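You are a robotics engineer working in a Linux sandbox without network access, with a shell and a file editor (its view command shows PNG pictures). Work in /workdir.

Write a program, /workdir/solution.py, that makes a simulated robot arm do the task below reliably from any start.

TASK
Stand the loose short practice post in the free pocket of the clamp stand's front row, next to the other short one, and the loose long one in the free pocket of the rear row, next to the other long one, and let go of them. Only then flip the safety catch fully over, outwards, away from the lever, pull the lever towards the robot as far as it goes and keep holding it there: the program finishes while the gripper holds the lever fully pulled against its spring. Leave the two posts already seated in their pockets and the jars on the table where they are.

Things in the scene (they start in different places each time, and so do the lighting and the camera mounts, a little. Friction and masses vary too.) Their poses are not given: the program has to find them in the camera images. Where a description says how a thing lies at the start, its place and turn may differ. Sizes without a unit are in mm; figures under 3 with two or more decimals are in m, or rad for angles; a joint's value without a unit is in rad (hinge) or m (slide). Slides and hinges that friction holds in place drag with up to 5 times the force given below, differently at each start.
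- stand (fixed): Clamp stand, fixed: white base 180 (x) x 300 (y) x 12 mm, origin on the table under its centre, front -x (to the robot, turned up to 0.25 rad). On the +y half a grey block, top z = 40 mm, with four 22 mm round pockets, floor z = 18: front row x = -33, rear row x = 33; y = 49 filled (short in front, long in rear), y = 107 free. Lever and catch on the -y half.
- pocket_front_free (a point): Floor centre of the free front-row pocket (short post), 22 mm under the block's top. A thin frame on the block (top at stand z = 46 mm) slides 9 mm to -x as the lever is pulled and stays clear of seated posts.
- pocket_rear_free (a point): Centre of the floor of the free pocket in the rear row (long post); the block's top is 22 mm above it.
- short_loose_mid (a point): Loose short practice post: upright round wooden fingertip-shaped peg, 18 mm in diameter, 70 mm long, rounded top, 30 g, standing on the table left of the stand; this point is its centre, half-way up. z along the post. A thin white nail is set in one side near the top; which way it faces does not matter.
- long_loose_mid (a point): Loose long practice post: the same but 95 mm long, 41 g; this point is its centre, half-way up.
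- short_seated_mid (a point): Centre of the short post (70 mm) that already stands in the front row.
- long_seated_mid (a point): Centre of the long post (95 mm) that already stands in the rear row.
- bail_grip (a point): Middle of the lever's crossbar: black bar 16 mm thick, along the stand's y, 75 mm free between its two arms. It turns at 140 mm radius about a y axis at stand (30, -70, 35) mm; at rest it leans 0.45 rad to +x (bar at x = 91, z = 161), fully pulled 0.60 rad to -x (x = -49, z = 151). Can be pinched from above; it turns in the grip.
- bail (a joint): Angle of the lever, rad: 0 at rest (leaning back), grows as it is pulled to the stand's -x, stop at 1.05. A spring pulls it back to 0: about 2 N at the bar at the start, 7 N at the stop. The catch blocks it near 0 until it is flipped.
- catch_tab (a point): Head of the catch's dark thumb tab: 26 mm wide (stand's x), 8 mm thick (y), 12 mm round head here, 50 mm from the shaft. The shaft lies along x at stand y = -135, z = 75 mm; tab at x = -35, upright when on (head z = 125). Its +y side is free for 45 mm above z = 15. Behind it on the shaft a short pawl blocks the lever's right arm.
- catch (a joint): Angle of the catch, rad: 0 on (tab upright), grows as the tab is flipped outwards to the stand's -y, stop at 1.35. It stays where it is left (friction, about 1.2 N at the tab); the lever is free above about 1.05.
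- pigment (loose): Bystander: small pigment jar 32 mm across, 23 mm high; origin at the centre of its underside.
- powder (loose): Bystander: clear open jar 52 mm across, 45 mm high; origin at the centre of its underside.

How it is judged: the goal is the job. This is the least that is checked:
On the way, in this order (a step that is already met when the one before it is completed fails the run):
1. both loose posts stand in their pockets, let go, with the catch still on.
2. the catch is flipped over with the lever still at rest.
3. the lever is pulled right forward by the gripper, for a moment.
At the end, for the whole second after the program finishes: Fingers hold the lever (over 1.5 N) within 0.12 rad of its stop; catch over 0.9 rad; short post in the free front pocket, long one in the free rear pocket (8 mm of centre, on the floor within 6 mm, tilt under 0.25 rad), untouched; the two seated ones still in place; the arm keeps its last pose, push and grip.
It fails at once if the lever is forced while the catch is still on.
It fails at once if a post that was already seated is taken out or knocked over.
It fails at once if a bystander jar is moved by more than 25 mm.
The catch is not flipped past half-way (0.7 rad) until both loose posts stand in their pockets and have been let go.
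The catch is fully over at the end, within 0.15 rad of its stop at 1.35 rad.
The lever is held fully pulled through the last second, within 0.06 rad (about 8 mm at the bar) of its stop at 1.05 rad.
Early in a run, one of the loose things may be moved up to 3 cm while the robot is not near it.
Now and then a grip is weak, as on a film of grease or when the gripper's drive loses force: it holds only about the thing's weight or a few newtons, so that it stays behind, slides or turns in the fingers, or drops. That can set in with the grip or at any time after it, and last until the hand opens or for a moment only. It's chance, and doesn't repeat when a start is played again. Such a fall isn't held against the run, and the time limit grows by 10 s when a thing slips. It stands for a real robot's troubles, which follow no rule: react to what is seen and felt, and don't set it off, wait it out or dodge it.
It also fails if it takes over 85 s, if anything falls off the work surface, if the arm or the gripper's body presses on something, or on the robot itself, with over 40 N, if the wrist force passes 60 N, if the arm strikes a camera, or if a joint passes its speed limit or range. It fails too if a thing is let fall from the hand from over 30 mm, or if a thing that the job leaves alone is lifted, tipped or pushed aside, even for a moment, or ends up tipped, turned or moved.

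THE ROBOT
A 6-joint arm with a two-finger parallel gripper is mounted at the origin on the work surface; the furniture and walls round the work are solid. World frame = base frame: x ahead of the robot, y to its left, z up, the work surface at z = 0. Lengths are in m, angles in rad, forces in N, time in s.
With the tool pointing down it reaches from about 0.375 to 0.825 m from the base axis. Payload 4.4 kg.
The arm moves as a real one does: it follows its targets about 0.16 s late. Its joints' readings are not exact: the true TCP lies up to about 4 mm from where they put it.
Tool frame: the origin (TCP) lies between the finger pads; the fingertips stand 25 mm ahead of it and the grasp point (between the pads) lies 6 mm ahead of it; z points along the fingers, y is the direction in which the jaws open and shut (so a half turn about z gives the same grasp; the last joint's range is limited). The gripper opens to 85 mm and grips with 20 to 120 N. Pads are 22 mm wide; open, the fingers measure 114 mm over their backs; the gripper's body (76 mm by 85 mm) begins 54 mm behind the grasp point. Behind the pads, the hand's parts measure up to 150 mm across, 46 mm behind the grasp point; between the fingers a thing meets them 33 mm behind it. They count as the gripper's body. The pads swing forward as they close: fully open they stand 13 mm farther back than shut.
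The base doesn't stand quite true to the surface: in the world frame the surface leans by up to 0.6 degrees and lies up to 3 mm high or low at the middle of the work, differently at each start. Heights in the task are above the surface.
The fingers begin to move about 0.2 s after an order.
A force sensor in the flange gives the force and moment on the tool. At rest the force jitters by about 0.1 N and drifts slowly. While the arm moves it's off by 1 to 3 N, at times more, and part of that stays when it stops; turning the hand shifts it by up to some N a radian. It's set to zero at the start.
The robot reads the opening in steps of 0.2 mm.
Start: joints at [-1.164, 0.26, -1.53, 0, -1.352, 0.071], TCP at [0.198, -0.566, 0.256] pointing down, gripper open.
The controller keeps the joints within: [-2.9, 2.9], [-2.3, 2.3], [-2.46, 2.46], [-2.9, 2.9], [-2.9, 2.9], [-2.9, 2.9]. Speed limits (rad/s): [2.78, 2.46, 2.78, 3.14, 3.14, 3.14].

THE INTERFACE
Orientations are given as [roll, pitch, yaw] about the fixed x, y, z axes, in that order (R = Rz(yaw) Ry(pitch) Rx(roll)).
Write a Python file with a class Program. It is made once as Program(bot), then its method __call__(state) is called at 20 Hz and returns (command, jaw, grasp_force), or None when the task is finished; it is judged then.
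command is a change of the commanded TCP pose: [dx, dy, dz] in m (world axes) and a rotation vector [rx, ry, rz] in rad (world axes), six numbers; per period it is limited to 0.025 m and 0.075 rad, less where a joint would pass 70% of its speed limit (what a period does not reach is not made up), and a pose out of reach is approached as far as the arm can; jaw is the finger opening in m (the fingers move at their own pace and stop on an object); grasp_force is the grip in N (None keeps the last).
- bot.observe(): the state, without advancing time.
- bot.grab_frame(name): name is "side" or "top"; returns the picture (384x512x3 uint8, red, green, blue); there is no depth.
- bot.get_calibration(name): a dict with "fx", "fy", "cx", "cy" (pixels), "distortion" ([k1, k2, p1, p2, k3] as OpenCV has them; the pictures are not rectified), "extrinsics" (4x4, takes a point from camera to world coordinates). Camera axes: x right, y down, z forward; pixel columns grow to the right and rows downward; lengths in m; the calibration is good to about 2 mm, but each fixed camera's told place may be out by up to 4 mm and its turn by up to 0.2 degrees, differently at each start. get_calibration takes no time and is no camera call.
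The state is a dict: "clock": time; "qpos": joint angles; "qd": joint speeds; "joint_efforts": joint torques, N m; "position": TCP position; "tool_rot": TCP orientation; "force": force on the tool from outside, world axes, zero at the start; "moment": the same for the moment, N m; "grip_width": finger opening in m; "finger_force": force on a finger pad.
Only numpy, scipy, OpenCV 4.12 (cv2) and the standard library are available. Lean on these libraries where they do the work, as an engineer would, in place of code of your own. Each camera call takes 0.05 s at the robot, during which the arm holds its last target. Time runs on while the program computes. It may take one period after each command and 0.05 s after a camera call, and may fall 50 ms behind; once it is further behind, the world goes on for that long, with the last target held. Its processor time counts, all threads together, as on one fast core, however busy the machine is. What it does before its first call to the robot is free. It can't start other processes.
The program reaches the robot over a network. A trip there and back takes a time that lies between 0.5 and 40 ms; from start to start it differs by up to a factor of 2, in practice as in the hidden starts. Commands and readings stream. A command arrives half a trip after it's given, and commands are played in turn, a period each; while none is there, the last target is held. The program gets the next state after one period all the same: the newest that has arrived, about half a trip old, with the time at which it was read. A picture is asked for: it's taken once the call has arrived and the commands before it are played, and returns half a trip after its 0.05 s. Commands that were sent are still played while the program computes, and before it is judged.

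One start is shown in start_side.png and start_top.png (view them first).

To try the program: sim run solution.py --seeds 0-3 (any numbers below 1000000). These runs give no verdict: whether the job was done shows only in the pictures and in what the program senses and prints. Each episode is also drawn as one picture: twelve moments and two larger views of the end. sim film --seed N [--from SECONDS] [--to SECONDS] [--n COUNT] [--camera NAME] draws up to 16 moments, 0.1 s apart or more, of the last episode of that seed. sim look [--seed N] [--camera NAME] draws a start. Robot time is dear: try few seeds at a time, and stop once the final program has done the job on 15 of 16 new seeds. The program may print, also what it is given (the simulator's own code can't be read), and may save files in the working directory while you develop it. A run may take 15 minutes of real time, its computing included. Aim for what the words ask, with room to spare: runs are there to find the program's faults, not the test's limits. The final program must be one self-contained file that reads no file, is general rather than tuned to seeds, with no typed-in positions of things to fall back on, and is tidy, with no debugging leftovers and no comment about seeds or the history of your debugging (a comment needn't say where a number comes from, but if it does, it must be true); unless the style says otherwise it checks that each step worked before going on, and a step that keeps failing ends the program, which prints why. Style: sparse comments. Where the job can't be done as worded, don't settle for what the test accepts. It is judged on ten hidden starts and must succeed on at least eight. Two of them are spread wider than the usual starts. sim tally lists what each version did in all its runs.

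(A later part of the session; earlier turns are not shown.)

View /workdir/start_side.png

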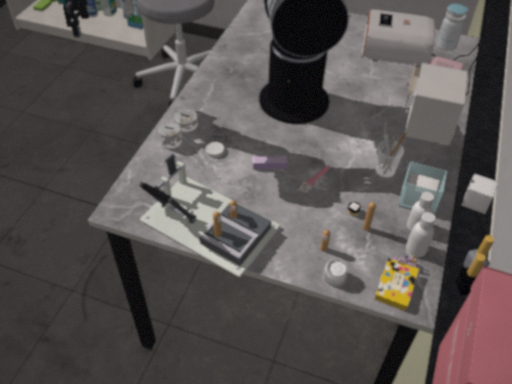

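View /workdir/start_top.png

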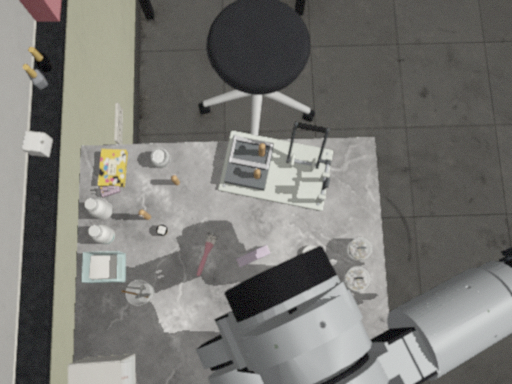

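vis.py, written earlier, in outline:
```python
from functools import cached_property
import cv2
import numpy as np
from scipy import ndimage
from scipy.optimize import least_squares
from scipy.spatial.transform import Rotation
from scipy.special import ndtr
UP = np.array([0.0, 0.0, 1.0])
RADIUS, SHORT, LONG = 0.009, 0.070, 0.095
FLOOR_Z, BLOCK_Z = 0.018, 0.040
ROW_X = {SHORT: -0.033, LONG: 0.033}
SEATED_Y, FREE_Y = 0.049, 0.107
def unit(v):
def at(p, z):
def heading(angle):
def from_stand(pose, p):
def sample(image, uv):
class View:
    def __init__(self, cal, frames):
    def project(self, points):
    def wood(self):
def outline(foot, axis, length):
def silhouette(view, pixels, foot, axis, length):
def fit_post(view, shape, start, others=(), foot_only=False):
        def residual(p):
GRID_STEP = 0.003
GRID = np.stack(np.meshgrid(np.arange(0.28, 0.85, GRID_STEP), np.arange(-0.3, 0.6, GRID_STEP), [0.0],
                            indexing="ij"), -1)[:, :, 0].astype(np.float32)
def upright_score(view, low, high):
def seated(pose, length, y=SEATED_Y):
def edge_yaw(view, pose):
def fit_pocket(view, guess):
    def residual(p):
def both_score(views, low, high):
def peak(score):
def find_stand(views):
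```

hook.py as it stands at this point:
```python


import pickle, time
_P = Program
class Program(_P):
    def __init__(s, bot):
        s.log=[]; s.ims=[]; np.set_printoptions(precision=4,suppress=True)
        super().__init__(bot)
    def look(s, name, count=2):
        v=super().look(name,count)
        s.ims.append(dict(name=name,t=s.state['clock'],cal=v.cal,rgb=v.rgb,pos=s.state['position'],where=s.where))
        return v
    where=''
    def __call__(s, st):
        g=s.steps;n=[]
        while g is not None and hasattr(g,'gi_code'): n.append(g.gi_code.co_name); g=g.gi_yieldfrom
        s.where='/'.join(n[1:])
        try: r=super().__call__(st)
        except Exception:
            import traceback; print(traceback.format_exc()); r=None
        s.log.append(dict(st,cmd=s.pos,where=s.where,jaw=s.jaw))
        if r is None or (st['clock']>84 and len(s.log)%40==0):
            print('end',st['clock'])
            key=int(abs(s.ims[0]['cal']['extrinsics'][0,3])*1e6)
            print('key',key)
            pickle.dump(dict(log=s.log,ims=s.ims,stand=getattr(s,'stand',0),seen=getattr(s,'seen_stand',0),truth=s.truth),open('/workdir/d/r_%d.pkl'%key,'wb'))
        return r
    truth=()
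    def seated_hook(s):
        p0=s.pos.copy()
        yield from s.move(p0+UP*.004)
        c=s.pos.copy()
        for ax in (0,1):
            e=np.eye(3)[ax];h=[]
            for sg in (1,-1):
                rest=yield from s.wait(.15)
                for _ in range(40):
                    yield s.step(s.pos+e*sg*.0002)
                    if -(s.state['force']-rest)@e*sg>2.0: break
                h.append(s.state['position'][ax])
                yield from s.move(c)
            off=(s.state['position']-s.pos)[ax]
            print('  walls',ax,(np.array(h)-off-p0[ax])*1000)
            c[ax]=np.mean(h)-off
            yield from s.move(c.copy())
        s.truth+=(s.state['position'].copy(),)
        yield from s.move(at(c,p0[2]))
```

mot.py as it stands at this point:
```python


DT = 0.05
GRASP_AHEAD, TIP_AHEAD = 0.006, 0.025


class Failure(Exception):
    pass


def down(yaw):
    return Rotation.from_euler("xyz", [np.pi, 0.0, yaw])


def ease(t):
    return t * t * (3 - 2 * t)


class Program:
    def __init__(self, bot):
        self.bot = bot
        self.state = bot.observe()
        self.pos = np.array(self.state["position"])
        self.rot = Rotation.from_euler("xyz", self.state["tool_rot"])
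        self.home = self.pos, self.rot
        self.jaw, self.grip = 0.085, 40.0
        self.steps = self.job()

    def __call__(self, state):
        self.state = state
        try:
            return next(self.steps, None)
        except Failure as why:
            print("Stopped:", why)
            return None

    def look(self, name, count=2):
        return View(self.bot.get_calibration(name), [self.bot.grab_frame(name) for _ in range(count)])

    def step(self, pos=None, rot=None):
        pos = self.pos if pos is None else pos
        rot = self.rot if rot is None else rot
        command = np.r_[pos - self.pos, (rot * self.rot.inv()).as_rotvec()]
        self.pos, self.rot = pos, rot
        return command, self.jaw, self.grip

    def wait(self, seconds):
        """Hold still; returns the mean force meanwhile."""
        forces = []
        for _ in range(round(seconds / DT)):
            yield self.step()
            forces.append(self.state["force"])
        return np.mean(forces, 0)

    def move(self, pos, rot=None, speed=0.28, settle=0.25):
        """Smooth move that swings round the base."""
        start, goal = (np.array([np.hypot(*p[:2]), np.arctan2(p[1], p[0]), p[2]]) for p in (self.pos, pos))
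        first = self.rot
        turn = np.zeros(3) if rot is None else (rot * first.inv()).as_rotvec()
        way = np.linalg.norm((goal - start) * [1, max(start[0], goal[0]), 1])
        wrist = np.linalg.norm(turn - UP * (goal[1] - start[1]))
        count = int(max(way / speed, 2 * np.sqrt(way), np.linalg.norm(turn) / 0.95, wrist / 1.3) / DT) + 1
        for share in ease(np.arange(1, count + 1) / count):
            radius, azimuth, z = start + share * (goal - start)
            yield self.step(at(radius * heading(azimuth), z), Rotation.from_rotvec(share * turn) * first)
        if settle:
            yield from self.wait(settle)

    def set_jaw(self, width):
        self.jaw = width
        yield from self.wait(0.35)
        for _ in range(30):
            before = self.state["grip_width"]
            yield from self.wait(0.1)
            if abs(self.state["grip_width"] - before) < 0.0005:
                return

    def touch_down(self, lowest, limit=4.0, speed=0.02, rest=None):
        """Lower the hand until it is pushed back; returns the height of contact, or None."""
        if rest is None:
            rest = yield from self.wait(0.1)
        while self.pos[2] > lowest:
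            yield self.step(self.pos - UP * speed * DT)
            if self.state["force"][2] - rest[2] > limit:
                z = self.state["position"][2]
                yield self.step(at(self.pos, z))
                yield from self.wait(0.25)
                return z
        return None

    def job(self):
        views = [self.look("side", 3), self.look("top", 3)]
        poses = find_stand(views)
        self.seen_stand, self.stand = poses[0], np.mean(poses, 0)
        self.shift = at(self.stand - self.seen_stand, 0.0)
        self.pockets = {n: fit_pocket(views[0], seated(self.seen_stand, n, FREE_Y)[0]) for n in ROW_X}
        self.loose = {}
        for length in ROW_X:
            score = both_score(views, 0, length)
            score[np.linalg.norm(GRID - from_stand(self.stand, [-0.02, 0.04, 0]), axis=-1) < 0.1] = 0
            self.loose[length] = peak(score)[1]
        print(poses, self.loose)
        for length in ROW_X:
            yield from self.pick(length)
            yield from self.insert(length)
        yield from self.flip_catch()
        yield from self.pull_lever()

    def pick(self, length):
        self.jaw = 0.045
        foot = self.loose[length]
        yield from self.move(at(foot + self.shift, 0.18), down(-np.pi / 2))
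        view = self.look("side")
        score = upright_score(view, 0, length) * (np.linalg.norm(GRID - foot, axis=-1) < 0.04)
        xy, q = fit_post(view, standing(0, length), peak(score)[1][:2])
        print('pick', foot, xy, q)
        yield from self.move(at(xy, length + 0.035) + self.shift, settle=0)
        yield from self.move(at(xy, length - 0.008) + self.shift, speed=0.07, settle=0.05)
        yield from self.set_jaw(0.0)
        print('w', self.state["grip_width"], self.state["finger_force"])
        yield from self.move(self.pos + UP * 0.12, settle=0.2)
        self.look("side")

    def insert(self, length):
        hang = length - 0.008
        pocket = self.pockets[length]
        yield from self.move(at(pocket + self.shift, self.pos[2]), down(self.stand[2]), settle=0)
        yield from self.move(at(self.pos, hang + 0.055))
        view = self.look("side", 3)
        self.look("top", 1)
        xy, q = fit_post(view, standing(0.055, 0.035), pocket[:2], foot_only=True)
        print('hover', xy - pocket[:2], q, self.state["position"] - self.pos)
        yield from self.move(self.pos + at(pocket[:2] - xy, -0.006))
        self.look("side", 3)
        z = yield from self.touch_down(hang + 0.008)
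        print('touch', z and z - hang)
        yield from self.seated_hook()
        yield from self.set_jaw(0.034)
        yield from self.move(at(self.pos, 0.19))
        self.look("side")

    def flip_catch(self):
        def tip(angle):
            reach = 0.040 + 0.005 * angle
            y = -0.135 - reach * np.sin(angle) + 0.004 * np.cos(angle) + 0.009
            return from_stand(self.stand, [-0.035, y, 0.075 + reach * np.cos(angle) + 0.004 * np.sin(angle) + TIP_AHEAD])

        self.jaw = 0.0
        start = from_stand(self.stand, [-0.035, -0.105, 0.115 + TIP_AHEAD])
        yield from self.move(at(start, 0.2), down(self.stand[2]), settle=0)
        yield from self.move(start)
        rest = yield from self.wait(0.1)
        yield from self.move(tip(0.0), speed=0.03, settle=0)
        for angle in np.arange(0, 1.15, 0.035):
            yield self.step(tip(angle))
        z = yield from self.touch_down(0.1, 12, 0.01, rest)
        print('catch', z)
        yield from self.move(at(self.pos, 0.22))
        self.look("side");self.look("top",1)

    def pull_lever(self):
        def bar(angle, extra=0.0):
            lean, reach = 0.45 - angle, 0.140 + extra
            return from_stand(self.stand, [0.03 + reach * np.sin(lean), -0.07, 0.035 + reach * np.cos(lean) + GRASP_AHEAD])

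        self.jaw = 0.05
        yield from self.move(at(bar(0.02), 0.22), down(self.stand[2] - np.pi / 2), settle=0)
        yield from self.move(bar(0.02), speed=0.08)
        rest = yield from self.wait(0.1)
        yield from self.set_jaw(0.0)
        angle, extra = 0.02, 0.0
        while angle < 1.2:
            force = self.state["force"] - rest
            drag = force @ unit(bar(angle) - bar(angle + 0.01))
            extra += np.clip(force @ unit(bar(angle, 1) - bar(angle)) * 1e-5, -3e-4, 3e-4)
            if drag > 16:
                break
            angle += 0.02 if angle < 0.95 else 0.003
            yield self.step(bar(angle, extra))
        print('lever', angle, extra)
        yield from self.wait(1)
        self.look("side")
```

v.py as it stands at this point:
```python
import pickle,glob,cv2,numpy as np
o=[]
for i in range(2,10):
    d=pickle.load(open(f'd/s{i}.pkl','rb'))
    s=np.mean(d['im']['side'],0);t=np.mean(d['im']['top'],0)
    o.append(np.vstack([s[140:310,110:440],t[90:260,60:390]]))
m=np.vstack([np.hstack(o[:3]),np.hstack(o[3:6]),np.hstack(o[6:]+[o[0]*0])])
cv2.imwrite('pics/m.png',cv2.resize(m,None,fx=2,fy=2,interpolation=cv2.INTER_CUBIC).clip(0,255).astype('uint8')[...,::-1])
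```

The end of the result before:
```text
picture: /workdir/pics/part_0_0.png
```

```bash
cd /workdir; python3 - <<'E'
s=open('hook.py').read()
s=s.replace("s.log=[]; s.ims=[];","s.f=open('/workdir/d/cur.pkl','wb',buffering=0);")
s=s.replace("s.ims.append(dict(","s.put(dict(").replace("rgb=v.rgb,","rgb=v.rgb,rot=s.rot.as_quat(),").replace("s.log.append(","s.put(")
a=s.index("        if r is None or");b=s.index("        return r\n")
s=s[:a]+"        if r is None: print('end',st['clock'])\n"+s[b:]
s=s.replace("    truth=()\n","    def put(s,d): s.f.write(pickle.dumps(d))\n").replace("        s.truth+=(s.state['position'].copy(),)\n","        print('  true',s.state['position'])\n")
open('hook.py','w').write(s)
s=open('mot.py').read()
s=s.replace("0.085, 40.0","0.085, 20.0").replace("speed=0.02, rest","speed=0.006, rest").replace("12, 0.01, rest","12, 0.006, rest")
open('mot.py','w').write(s)
E
cat > run.sh <<'E'
#!/bin/bash
f=$1; shift
for s in "$@"; do sim run $f --seeds $s > d/o$s.txt 2>&1; cat d/o$s.txt; mv d/cur.pkl d/r$s.pkl; done
E
cat > lg.py <<'E'
import pickle,sys,numpy as np,cv2
def load(s):
    f=open(f'd/r{s}.pkl','rb');L=[];I=[]
    try:
        while 1:
            d=pickle.load(f);(I if 'rgb' in d else L).append(d)
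    except Exception: pass
    return L,I
if __name__=='__main__':
    L,I=load(sys.argv[1]);np.set_printoptions(precision=1,suppress=True,linewidth=200)
    if len(sys.argv)>2:
        for d in L[::int(sys.argv[4]) if len(sys.argv)>4 else 1]:
            if float(sys.argv[2])<=d['clock']<=float(sys.argv[3]):
                print('%.2f'%d['clock'],d['position']*1e3,(d['position']-d['cmd'])*1e3,d['force'],'%.1f %.0f'%(d['grip_width']*1e3,d['finger_force']),d['where'])
    else:
        from vis import View
        o=[]
        for d in I[2:]:
            v=View(d['cal'],[d['rgb']]);c=v.project(np.array([*d['pos'][:2],.07]))
            im=cv2.resize(cv2.getRectSubPix(v.rgb,(100,100),tuple(np.clip(c.round()+.5,50,[460,330]))),None,fx=4,fy=4,interpolation=cv2.INTER_CUBIC)
            cv2.putText(im,'%.1f %s'%(d['t'],d['where']),(3,390),0,.5,(255,255,0));o.append(im)
        while len(o)%5:o.append(o[0]*0)
        cv2.imwrite('pics/m.png',np.vstack([np.hstack(o[i:i+5]) for i in range(0,len(o),5)]).clip(0,255).astype('uint8')[...,::-1])
E
cat vis.py mot.py hook.py > dev.py; ./run.sh dev.py 0; python3 lg.py 0 0 19 2; python3 lg.py 0
```

View /workdir/pics/m.png

```text
seed 0: ran (67.3 s, 0.27 s of it while the program computed)
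  peaks (forces smoothed over 0.04 s; joint_speed as a share of its limit): {'wrist_N': 22.69, 'joint_speed': 0.59}
  printed:
    [array([ 0.5202, -0.0781, -0.246 ]), array([ 0.524 , -0.0811, -0.246 ])] {0.07: array([0.487, 0.267, 0.   ]), 0.095: array([0.502, 0.156, 0.   ])}
    pick [0.487 0.267 0.   ] [0.5001 0.282 ] 0.9417396113224549
    w 0.017202000000000002 22.845013489194237
    hover [-0.0059  0.0007] 0.84534825989697 [-0.0017 -0.0004 -0.0022]
    touch 0.036232916464678196
      walls 0 [ 7.1195 -7.2939]
      walls 1 [ 9.0641 -5.7027]
      true [0.5231 0.0351 0.1031]
    pick [0.502 0.156 0.   ] [0.5028 0.1554] 0.9830611581197798
    w 0.017385 21.73364494694397
    hover [-0.0045  0.0004] 0.9969282569628046 [-0.0024 -0.0007 -0.0038]
    touch 0.03751935265046426
      walls 0 [ 6.5333 -8.1116]
      walls 1 [ 9.5551 -5.4621]
      true [0.5856 0.0197 0.1292]
    catch 0.1147836334122418
    lever 1.0649999999999982 0.0025637998625809475
    end 65.875
seed 0 drawn, picture: /workdir/pics/film_12_0.png
1 run
0.00 [ 197.6 -566.2  255.7] [-0.5 -0.2  0. ] [0. 0. 0.] 85.5 0 
0.73 [ 197.6 -566.2  255.7] [-4.5 -1.8  0.3] [-0.1  0.  -0.1] 85.5 0 pick/move
0.83 [ 197.7 -566.2  255.7] [-12.2  -5.    0.9] [-0.7 -0.3  0.3] 85.5 0 pick/move
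0.93 [ 200.3 -565.3  255.7] [-20.7  -8.9   1.8] [-0.8 -0.4 -1. ] 74.3 0 pick/move
1.03 [ 208.1 -562.4  255.7] [-27.4 -12.7   3. ] [-0.5  0.4  0.5] 60.2 0 pick/move
1.13 [ 219.9 -557.8  255.4] [-32.6 -16.7   4.1] [-0.3  0.7 -0.4] 45.9 0 pick/move
1.23 [ 234.6 -551.2  253.3] [-37.5 -20.6   3.6] [-0.4 -0.2 -0.5] 45.0 0 pick/move
1.33 [ 251.2 -542.2  251. ] [-42.5 -24.5   3.2] [-1.6  0.  -0.5] 45.0 0 pick/move
1.43 [ 270.3 -531.9  249.5] [-46.5 -29.4   3.7] [-0.1 -1.1 -0.4] 45.0 0 pick/move
1.53 [ 291.6 -519.6  248. ] [-49.5 -34.7   4.4] [-1.4  0.3 -0.6] 45.0 0 pick/move
1.63 [ 314.4 -504.8  246.2] [-51.5 -40.2   4.9] [ 0.2 -0.5  1. ] 45.0 0 pick/move
1.73 [ 338.5 -487.5  244. ] [-52.6 -45.7   5.3] [ 1.2  0.4 -0.3] 45.0 0 pick/move
1.83 [ 363.2 -467.6  241.6] [-52.7 -51.3   5.5] [ 0.   0.  -0.2] 45.0 0 pick/move
1.93 [ 388.3 -445.1  239.1] [-51.8 -56.8   5.8] [ 1.5 -0.2  0.5] 45.0 0 pick/move
2.03 [ 413.1 -420.   236.5] [-49.9 -62.    6. ] [1.7 0.1 0.1] 45.0 0 pick/move
2.13 [ 437.3 -392.5  233.8] [-47.1 -66.9   6.2] [ 0.4 -0.1  0.4] 45.0 0 pick/move
2.23 [ 460.4 -362.5  231. ] [-43.4 -71.3   6.4] [0.6 0.2 0.2] 45.0 0 pick/move
2.33 [ 482.  -330.3  228.1] [-39.1 -75.2   6.5] [ 1.6  1.1 -0.3] 45.0 0 pick/move
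2.43 [ 501.8 -296.1  225.2] [-34.1 -78.3   6.6] [ 1.7 -0.1 -1.2] 45.0 0 pick/move
2.53 [ 519.3 -260.3  222.2] [-28.7 -80.6   6.6] [-1.4 -0.9  0.2] 45.0 0 pick/move
2.63 [ 534.4 -223.1  219.2] [-23.1 -82.1   6.6] [ 1.9 -1.  -0.2] 45.0 0 pick/move
2.73 [ 546.9 -185.1  216.2] [-17.2 -82.7   6.6] [ 2.7  0.2 -2. ] 45.0 0 pick/move
2.83 [ 556.7 -146.5  213.1] [-11.4 -82.4   6.5] [ 2.3  0.4 -0.4] 45.0 0 pick/move
2.93 [ 563.7 -107.8  210.2] [ -5.7 -81.2   6.4] [2.5 0.3 0.1] 45.0 0 pick/move
3.03 [568.  -69.4 207.2] [ -0.3 -79.1   6.2] [ 3.  -1.4  1.6] 45.0 0 pick/move
3.13 [569.6 -31.7 204.3] [  4.5 -76.3   6. ] [ 2.1 -0.9 -0.2] 45.0 0 pick/move
3.23 [568.8   4.9 201.6] [  8.8 -72.7   5.8] [ 3.2 -1.4 -1.1] 45.0 0 pick/move
3.33 [565.9  40.  198.8] [ 12.4 -68.5   5.6] [ 3.  -1.3 -1. ] 45.0 0 pick/move
3.43 [561.   73.3 196.2] [ 15.3 -63.7   5.2] [ 2.1 -0.5  0.7] 45.0 0 pick/move
3.53 [554.5 104.5 193.7] [ 17.3 -58.5   4.9] [ 3.5 -0.4 -1.9] 45.0 0 pick/move
3.63 [546.9 133.4 191.5] [ 18.5 -52.9   4.5] [ 1.9 -1.1 -1.9] 45.0 0 pick/move
3.73 [538.5 159.8 189.3] [ 18.8 -47.    4.1] [ 2.8 -0.7 -0.4] 45.0 0 pick/move
3.83 [529.6 183.5 187.3] [ 18.2 -40.8   3.7] [ 3.3 -1.2  0.3] 45.0 0 pick/move
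3.93 [520.8 204.4 185.5] [ 16.8 -34.5   3.1] [ 1.9 -0.2 -1.2] 45.0 0 pick/move
4.03 [512.4 222.4 184. ] [ 14.6 -27.9   2.6] [ 2.1 -0.5  0.3] 45.0 0 pick/move
4.13 [504.7 237.4 182.7] [ 11.7 -21.3   2. ] [ 3.1 -2.8 -0.4] 45.0 0 pick/move
4.23 [498.3 249.4 181.6] [  8.3 -14.4   1.4] [ 3.1 -1.9  0.1] 45.0 0 pick/move
4.33 [493.4 257.8 180.8] [ 4.5 -7.7  0.8] [ 2.2 -0.8 -0.6] 45.0 0 pick/move
4.43 [490.3 262.8 180.5] [ 1.4 -2.7  0.5] [ 2.7 -0.5 -0.4] 45.0 0 pick/move/wait
4.53 [489.2 264.8 180.6] [ 0.2 -0.7  0.6] [ 3.1 -1.  -0.2] 45.0 0 pick/move/wait
4.63 [489.2 265.1 180.7] [-0.  -0.7  2.2] [ 3.1 -1.2  0. ] 45.0 0 pick/move/wait
4.86 [489.3 265.2 180.7] [-1.7 -2.7 12.4] [ 2.9 -1.6 -0.3] 45.0 0 pick/move
4.96 [490.8 266.3 180.7] [-3.  -4.8 28.9] [ 2.7 -1.2  0.3] 45.0 0 pick/move
5.06 [493.7 269.2 176. ] [-3.4 -5.6 42.7] [ 3.2 -1.9  0.7] 45.0 0 pick/move
5.16 [496.1 272.4 161.2] [-3.8 -5.7 44.5] [ 1.4 -1.9 -0.4] 45.0 0 pick/move
5.26 [497.4 274.9 138.9] [-4.3 -5.3 32.4] [ 3.5 -2.   0.6] 45.0 0 pick/move
5.36 [497.5 276.  116.6] [-4.5 -4.5 12.4] [ 3.2 -0.8 -0.2] 45.0 0 pick/move
5.46 [496.8 276.3 101.7] [-5.1 -4.2  2.5] [ 2.3 -1.2 -1.2] 45.0 0 pick/move
5.56 [497.9 277.3  97.7] [-4.1 -3.2  6.9] [ 2.8 -1.1 -0.4] 45.0 0 pick/move
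5.66 [501.  279.4  97.7] [-1.  -1.1 16.7] [ 3.1 -1.2 -0.2] 45.0 0 pick/move
5.76 [504.8 281.9  96.9] [ 2.9  1.5 25.2] [ 2.9 -1.2  0.4] 45.0 0 pick/move
5.86 [506.8 283.2  90.7] [ 4.8  2.7 25.9] [ 3.7 -1.1  0.9] 45.0 0 pick/move
5.96 [504.7 281.8  78.2] [ 2.7  1.4 16.2] [ 3.7 -1.   0.6] 45.0 0 pick/move
6.06 [501.5 279.7  65.9] [-0.5 -0.8  3.9] [ 3.4 -0.8 -0.8] 45.0 0 pick/move/wait
6.16 [499.9 278.7  59.6] [-2.  -1.8 -2.4] [ 2.7 -0.9 -0.7] 45.0 0 pick/set_jaw/wait
6.26 [500.3 278.9  59.1] [-1.7 -1.5 -2.9] [ 3.1 -1.3 -0.3] 45.0 0 pick/set_jaw/wait
6.36 [500.5 279.   59.1] [-1.5 -1.4 -2.9] [ 3.3 -1.1 -0.5] 32.9 0 pick/set_jaw/wait
6.46 [500.9 279.3  59.9] [-1.1 -1.2 -2.1] [ 2.4 -1.1 -0.5] 17.9 0 pick/set_jaw/wait
6.56 [501.4 279.7  61.2] [-0.6 -0.8 -0.8] [ 2.4 -1.6 -0.8] 17.2 23 pick/set_jaw/wait
6.66 [501.8 280.   62.3] [-0.1 -0.5 -6.4] [ 3.2 -0.7 -0.5] 17.2 23 pick/move
6.76 [502.1 280.1  63. ] [  0.1  -0.3 -22.8] [ 2.5 -0.8 -0.9] 17.2 23 pick/move
6.86 [501.4 279.7  66.5] [ -0.6  -0.8 -42.7] [ 3.6 -0.6 -1.1] 17.2 23 pick/move
6.96 [497.1 276.8  78. ] [ -4.8  -3.6 -56.7] [ 1.9 -1.7 -1.9] 17.2 23 pick/move
7.06 [497.3 276.9 100.1] [ -4.7  -3.6 -58.1] [ 2.3 -1.1 -0.8] 17.2 23 pick/move
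7.16 [499.3 278.3 127.6] [ -2.7  -2.2 -47.7] [3.8 0.4 1.1] 17.2 23 pick/move
7.26 [501.1 279.5 153.8] [ -0.8  -1.  -28.2] [ 2.8 -0.1 -0.5] 17.2 23 pick/move
7.36 [502.4 280.2 173.5] [ 0.4 -0.2 -8.5] [ 3.3 -0.9  0.7] 17.2 23 pick/move/wait
7.46 [503.1 280.7 183.1] [1.1 0.3 1.1] [ 3.2 -0.7  0.2] 17.2 23 pick/move/wait
7.68 [501.7 279.8 183. ] [-1.3  3.   1. ] [ 3.  -0.7 -0.5] 17.2 23 insert/move
7.78 [501.2 279.5 181.6] [-4.7 12.9 -0.4] [ 3.6 -0.2 -1.2] 17.2 23 insert/move
7.88 [501.7 278.5 181.3] [-8.3 27.6 -0.7] [2.3 0.2 0.1] 17.2 23 insert/move
7.98 [505.3 271.9 181.4] [-9.2 41.1 -0.6] [ 0.8 -0.1 -0.7] 17.2 23 insert/move
8.08 [510.7 258.3 181.9] [-8.  50.9 -0.1] [ 1.7  1.5 -0.1] 17.2 23 insert/move
8.18 [514.8 238.5 181.5] [-7.4 56.7 -0.5] [ 0.3  1.4 -0.5] 17.2 23 insert/move
8.28 [518.2 215.1 181.6] [-6.2 59.7 -0.4] [ 0.1  1.  -1.2] 17.2 23 insert/move
8.38 [521.2 189.6 182.1] [-4.1 60.6  0.1] [-2.8  0.4  0.6] 17.2 23 insert/move
8.48 [524.3 163.5 182.6] [-0.7 59.4  0.6] [-3.8 -0.   0.7] 17.2 23 insert/move
8.58 [525.7 137.1 182.8] [ 2.  55.7  0.8] [-4.5  0.2 -1.9] 17.2 23 insert/move
8.68 [525.7 111.8 182.9] [ 3.9 49.6  0.9] [-6.  -1.3 -1.7] 17.2 23 insert/move
8.78 [524.7  88.8 183. ] [ 4.9 41.4  1. ] [-5.2 -1.  -0.4] 17.2 23 insert/move
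8.88 [523.   69.  183.2] [ 4.8 31.2  1.2] [-8.4 -1.7 -1.2] 17.2 23 insert/move
8.98 [521.2  53.4 183.3] [ 3.5 19.   1.3] [-9.3 -2.8  0.5] 17.2 23 insert/move
9.08 [519.6  43.  183.5] [1.9 8.5 7.1] [-10.3  -3.5   0. ] 17.2 23 insert/move
9.18 [519.4  38.3 183.2] [ 1.7  3.8 20.7] [-9.6 -3.1  0.4] 17.2 23 insert/move
9.28 [521.2  37.2 179.9] [ 3.5  2.8 34.8] [-9.1 -2.9  0.7] 17.2 23 insert/move
9.38 [521.6  36.7 169.9] [ 3.9  2.2 41.1] [-9.4 -3.   0.5] 17.2 23 insert/move
9.48 [519.8  35.8 152.7] [ 2.1  1.4 34.2] [-9.5 -3.   0.2] 17.2 23 insert/move
9.58 [517.8  35.3 134.2] [ 0.1  0.8 17.2] [-9.2 -2.8 -0.5] 17.2 23 insert/move
9.68 [515.9  34.7 120.3] [-1.8  0.2  3.3] [-9.  -3.3 -1.1] 17.2 23 insert/move/wait
9.78 [515.4  34.1 114.9] [-2.3 -0.3 -2.1] [-9.8 -3.2 -1. ] 17.2 23 insert/move/wait
10.12 [517.8  34.  117.3] [-2.8 -0.1  3.3] [-9.3 -2.1 -0.5] 17.2 23 insert/move
10.22 [518.4  34.  117.7] [-5.2  0.2  6.7] [-10.   -2.6  -0.6] 17.2 23 insert/move
10.32 [519.4  33.6 116.8] [-4.2 -0.2  5.8] [-9.2 -2.7  0.3] 17.2 23 insert/move/wait
10.43 [519.8  32.9 113.3] [-3.8 -0.9  2.3] [-9.3 -2.6 -0.3] 17.2 23 insert/move/wait
10.53 [521.1  32.8 110.5] [-2.5 -1.  -0.5] [-9.8 -2.8 -0.4] 17.2 23 insert/move/wait
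10.81 [522.6  33.  109.9] [-1.  -0.8 -0.8] [-9.6 -2.9  0. ] 17.2 23 insert/touch_down/wait
10.91 [522.7  33.  110. ] [-0.8 -0.7 -0.1] [-9.3 -2.8 -0.1] 17.2 23 insert/touch_down
11.01 [523.1  33.1 110.1] [-0.5 -0.7  0.6] [-9.5 -2.8 -0.5] 17.2 23 insert/touch_down
11.11 [523.5  33.1 110.1] [-0.1 -0.7  1.2] [-9.9 -3.  -0.7] 17.2 23 insert/touch_down
11.21 [523.8  33.2 110.1] [ 0.2 -0.6  1.8] [-9.9 -2.7 -0.9] 17.2 23 insert/touch_down
11.31 [524.2  33.2 110.1] [ 0.6 -0.5  2.4] [-10.1  -3.4  -0.9] 17.2 23 insert/touch_down
11.41 [524.5  33.7 110. ] [ 0.9 -0.1  2.9] [-9.9 -3.1 -0.9] 17.2 23 insert/touch_down
11.51 [524.9  33.7 110. ] [ 1.4 -0.   3.5] [-9.9 -2.8 -1.1] 17.2 23 insert/touch_down
11.61 [525.3  33.8 110. ] [1.7 0.  4.1] [-10.1  -2.8  -0.6] 17.2 23 insert/touch_down
11.71 [525.6  33.8 109.8] [2.  0.1 4.5] [-9.7 -2.8 -0.4] 17.2 23 insert/touch_down
11.81 [525.6  33.8 108.8] [2.  0.1 4.1] [-9.5 -2.9 -0.6] 17.2 23 insert/touch_down
11.91 [525.5  33.8 107.6] [1.9 0.1 3.5] [-8.9 -2.9 -0.3] 17.2 23 insert/touch_down
12.01 [525.4  33.8 106.5] [1.8 0.1 3. ] [-9.2 -3.2 -1. ] 17.2 23 insert/touch_down
12.11 [525.5  33.8 105.9] [1.9 0.  3. ] [-9.2 -3.  -0.5] 17.2 23 insert/touch_down
12.21 [525.8  33.8 105.6] [2.2 0.1 3.3] [-9.5 -2.9 -0.5] 17.2 23 insert/touch_down
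12.31 [525.4  33.8 104.9] [1.8 0.  3.2] [-9.5 -2.5 -0.3] 17.2 23 insert/touch_down
12.41 [524.3  33.6 103.5] [ 0.7 -0.1  2.4] [-10.1  -2.5  -0.7] 17.2 23 insert/touch_down
12.51 [523.8  33.5 102.4] [ 0.2 -0.2  1.9] [-9.  -2.3 -0.5] 17.2 23 insert/touch_down
12.61 [523.8  33.6 101.8] [ 0.2 -0.2  1.9] [-9.1 -2.5 -0.2] 17.2 23 insert/touch_down
12.71 [523.8  33.5 101.2] [ 0.2 -0.2  1.9] [-9.1 -2.7 -0.2] 17.2 23 insert/touch_down
12.81 [523.7  33.5 100.6] [ 0.2 -0.2  1.9] [-8.8 -2.  -0.3] 17.2 23 insert/touch_down
12.91 [523.7  33.5  99.9] [ 0.1 -0.2  1.8] [-9.2 -2.9 -0.3] 17.2 23 insert/touch_down
13.01 [523.7  33.5  99.3] [ 0.1 -0.2  1.8] [-8.8 -3.1 -0. ] 17.2 23 insert/touch_down
13.11 [523.7  33.5  98.7] [ 0.1 -0.2  1.8] [-9.  -2.6 -0.2] 17.2 23 insert/touch_down
13.21 [523.7  33.5  98.2] [ 0.1 -0.2  0. ] [-10.6  -3.1  13.9] 17.2 24 insert/touch_down
13.31 [523.8  33.5  98.1] [ 0.2 -0.2 -0.1] [-12.   -3.5  22.7] 17.2 25 insert/touch_down/wait
13.41 [523.8  33.5  98.1] [ 0.2 -0.2 -0.1] [-12.1  -3.8  22.6] 17.2 25 insert/touch_down/wait
13.51 [523.8  33.5  98.1] [ 0.2 -0.2 -1.2] [-12.1  -3.6  22.7] 17.2 25 insert/touch_down/wait
13.61 [523.8  33.5  98.1] [ 0.2 -0.2 -4.1] [-12.   -3.4  22.8] 17.2 25 insert/seated_hook/move
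13.71 [523.8  33.5  98.1] [ 0.2 -0.2 -4.1] [-12.1  -3.6  22.7] 17.2 25 insert/seated_hook/move/wait
13.81 [523.7  33.5  98.1] [ 0.2 -0.2 -4.1] [-12.3  -3.5  22.6] 17.2 25 insert/seated_hook/move/wait
13.91 [523.8  33.5  98.1] [ 0.2 -0.2 -4.1] [-12.1  -3.5  22.8] 17.2 25 insert/seated_hook/move/wait
14.01 [523.8  33.5  98.1] [ 0.2 -0.2 -4.1] [-12.2  -3.5  22.6] 17.2 25 insert/seated_hook/wait
14.11 [523.8  33.5  98.1] [-0.2 -0.2 -4.1] [-12.2  -3.5  22.7] 17.2 25 insert/seated_hook
14.21 [523.8  33.5  98.1] [-0.6 -0.2 -4.1] [-12.1  -3.6  22.8] 17.2 25 insert/seated_hook
14.31 [523.8  33.5  98.1] [-1.  -0.2 -4.1] [-12.1  -3.6  22.7] 17.2 25 insert/seated_hook
14.41 [523.8  33.5  98.1] [-1.4 -0.2 -4.1] [-12.1  -3.4  22.7] 17.2 25 insert/seated_hook
14.51 [523.6  33.5  98.1] [-2.  -0.3 -4.1] [-9.3 -2.3 20.7] 17.2 25 insert/seated_hook
14.61 [523.5  33.5  98.1] [-2.4 -0.2 -4.1] [-9.4 -2.5 20.6] 17.2 25 insert/seated_hook
14.71 [523.6  33.5  98.1] [-2.8 -0.2 -4.1] [-9.4 -2.5 20.6] 17.2 25 insert/seated_hook
14.81 [523.5  33.5  98.1] [-3.2 -0.3 -4.1] [-9.2 -2.5 20.6] 17.2 25 insert/seated_hook
14.91 [523.7  33.5  98.2] [-3.5 -0.2 -4. ] [-11.   -3.7   9.8] 17.2 24 insert/seated_hook
15.01 [523.6  33.5  98.4] [-4.  -0.2 -3.8] [-9.7 -3.1 -0.4] 17.2 23 insert/seated_hook
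15.11 [523.8  33.6  99.2] [-4.1 -0.2 -3.1] [-10.   -2.8  -0.2] 17.2 23 insert/seated_hook
15.21 [526.   33.9 100.7] [-2.4  0.1 -1.5] [-9.8 -3.2 -0. ] 17.2 23 insert/seated_hook
15.31 [527.6  34.1 101.8] [-1.2  0.4 -0.5] [-9.6 -3.2 -0.7] 17.2 23 insert/seated_hook
15.41 [528.2  34.2 102.2] [-1.   0.4 -0.1] [-9.7 -3.3 -0.6] 17.2 23 insert/seated_hook
15.51 [528.5  34.1 102.3] [-1.1  0.4  0.1] [-9.9 -3.2 -0.9] 17.2 23 insert/seated_hook
15.61 [529.   33.7 102.5] [-1.  -0.   0.2] [-9.5 -3.2 -0.8] 17.2 23 insert/seated_hook
15.71 [529.5  33.5 102.7] [-0.8 -0.2  0.4] [-8.9 -2.6 -0.5] 17.2 23 insert/seated_hook
15.81 [530.   33.6 102.7] [-0.8 -0.2  0.5] [-9.4 -2.9 -0.8] 17.2 23 insert/seated_hook
15.91 [530.4  33.6 102.7] [-0.8 -0.2  0.5] [-10.1  -2.2  -0.7] 17.2 23 insert/seated_hook
16.01 [530.6  33.6 102.7] [-0.9 -0.2  0.5] [-11.1  -2.2   0.2] 17.2 23 insert/seated_hook
16.11 [530.9  33.6 102.7] [ 3.3 -0.2  0.4] [-12.4  -2.2   0.8] 17.2 23 insert/seated_hook/move
16.21 [531.   33.6 102.6] [ 7.4 -0.1  0.4] [-12.9  -2.1   1.1] 17.2 23 insert/seated_hook/move
16.31 [530.8  33.6 102.8] [ 7.2 -0.2  0.5] [-9.6 -2.8 -0.3] 17.2 23 insert/seated_hook/move/wait
16.41 [527.1  33.  102.3] [ 3.5 -0.7  0.1] [-9.6 -3.  -0.7] 17.2 23 insert/seated_hook/move/wait
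16.51 [523.6  32.5 102.5] [-0.  -1.2  0.2] [-9.  -2.3 -0.8] 17.2 23 insert/seated_hook/move/wait
16.61 [523.   32.4 103.5] [-0.6 -1.3  1.3] [-9.1 -2.5 -0.8] 17.2 23 insert/seated_hook/wait
16.71 [523.4  32.5 103.8] [ 0.3 -1.2  1.6] [-9.4 -2.  -0.7] 17.2 23 insert/seated_hook
16.81 [524.   32.6 103.8] [ 1.2 -1.1  1.6] [-9.6 -2.3 -1.1] 17.2 23 insert/seated_hook
16.91 [524.2  32.6 103.8] [ 1.8 -1.1  1.6] [-8.9 -2.8 -0.6] 17.2 23 insert/seated_hook
17.01 [523.3  32.5 103. ] [ 1.3 -1.3  0.8] [-9.1 -3.7 -0.4] 17.2 23 insert/seated_hook
17.11 [522.   32.8 102. ] [ 0.4 -0.9 -0.2] [-9.3 -2.5  0.4] 17.2 23 insert/seated_hook
17.21 [521.3  33.2 101.5] [ 0.1 -0.5 -0.7] [-9.3 -2.7 -0.7] 17.2 23 insert/seated_hook
17.31 [521.2  33.5 101.9] [ 0.4 -0.3 -0.4] [-9.8 -2.9 -0.7] 17.2 23 insert/seated_hook
17.41 [521.2  33.6 102.5] [ 0.8 -0.1  0.3] [-9.2 -3.3 -0.9] 17.2 23 insert/seated_hook
17.51 [521.   33.6 103. ] [ 1.  -0.1  0.7] [-9.5 -3.9 -1.1] 17.2 23 insert/seated_hook
17.61 [520.6  33.6 103. ] [ 1.  -0.1  0.8] [-9.8 -3.1 -1.2] 17.2 23 insert/seated_hook
17.71 [520.2  33.3 102.9] [ 1.  -0.5  0.7] [-10.1  -3.3  -1.1] 17.2 23 insert/seated_hook
17.81 [519.7  33.3 102.8] [ 0.9 -0.5  0.5] [-9.8 -2.7 -0.9] 17.2 23 insert/seated_hook
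17.91 [519.3  33.3 102.7] [ 0.9 -0.5  0.5] [-9.7 -2.6 -1.1] 17.2 23 insert/seated_hook
18.01 [519.   33.3 102.8] [ 1.  -0.5  0.5] [-9.4 -2.8 -0.5] 17.2 23 insert/seated_hook
18.11 [518.6  33.2 102.8] [ 1.  -0.5  0.6] [-9.2 -2.6 -0.5] 17.2 23 insert/seated_hook
18.21 [518.2  33.2 102.9] [ 1.  -0.5  0.6] [-9.6 -2.7 -0.9] 17.2 23 insert/seated_hook
18.31 [517.8  33.3 102.9] [ 1.  -0.5  0.7] [-9.2 -3.2 -0.5] 17.2 23 insert/seated_hook
18.41 [517.4  33.3 102.9] [ 1.  -0.5  0.6] [-9.2 -3.2 -0.5] 17.2 23 insert/seated_hook
18.51 [517.   33.3 102.8] [ 1.  -0.5  0.6] [-9.2 -3.  -0.3] 17.2 23 insert/seated_hook
18.61 [516.6  33.3 102.8] [ 1.  -0.5  0.6] [-9.3 -3.1 -0.4] 17.2 23 insert/seated_hook
18.71 [516.2  33.3 102.8] [-3.4 -0.5  0.6] [-9.3 -2.8 -0.4] 17.2 23 insert/seated_hook/move
18.81 [516.   33.3 102.9] [-7.6 -0.5  0.6] [-9.4 -2.8 -0.6] 17.2 23 insert/seated_hook/move
18.91 [516.4  33.3 102.8] [-7.2 -0.4  0.5] [-9.3 -3.2 -0.8] 17.2 23 insert/seated_hook/move/wait
```

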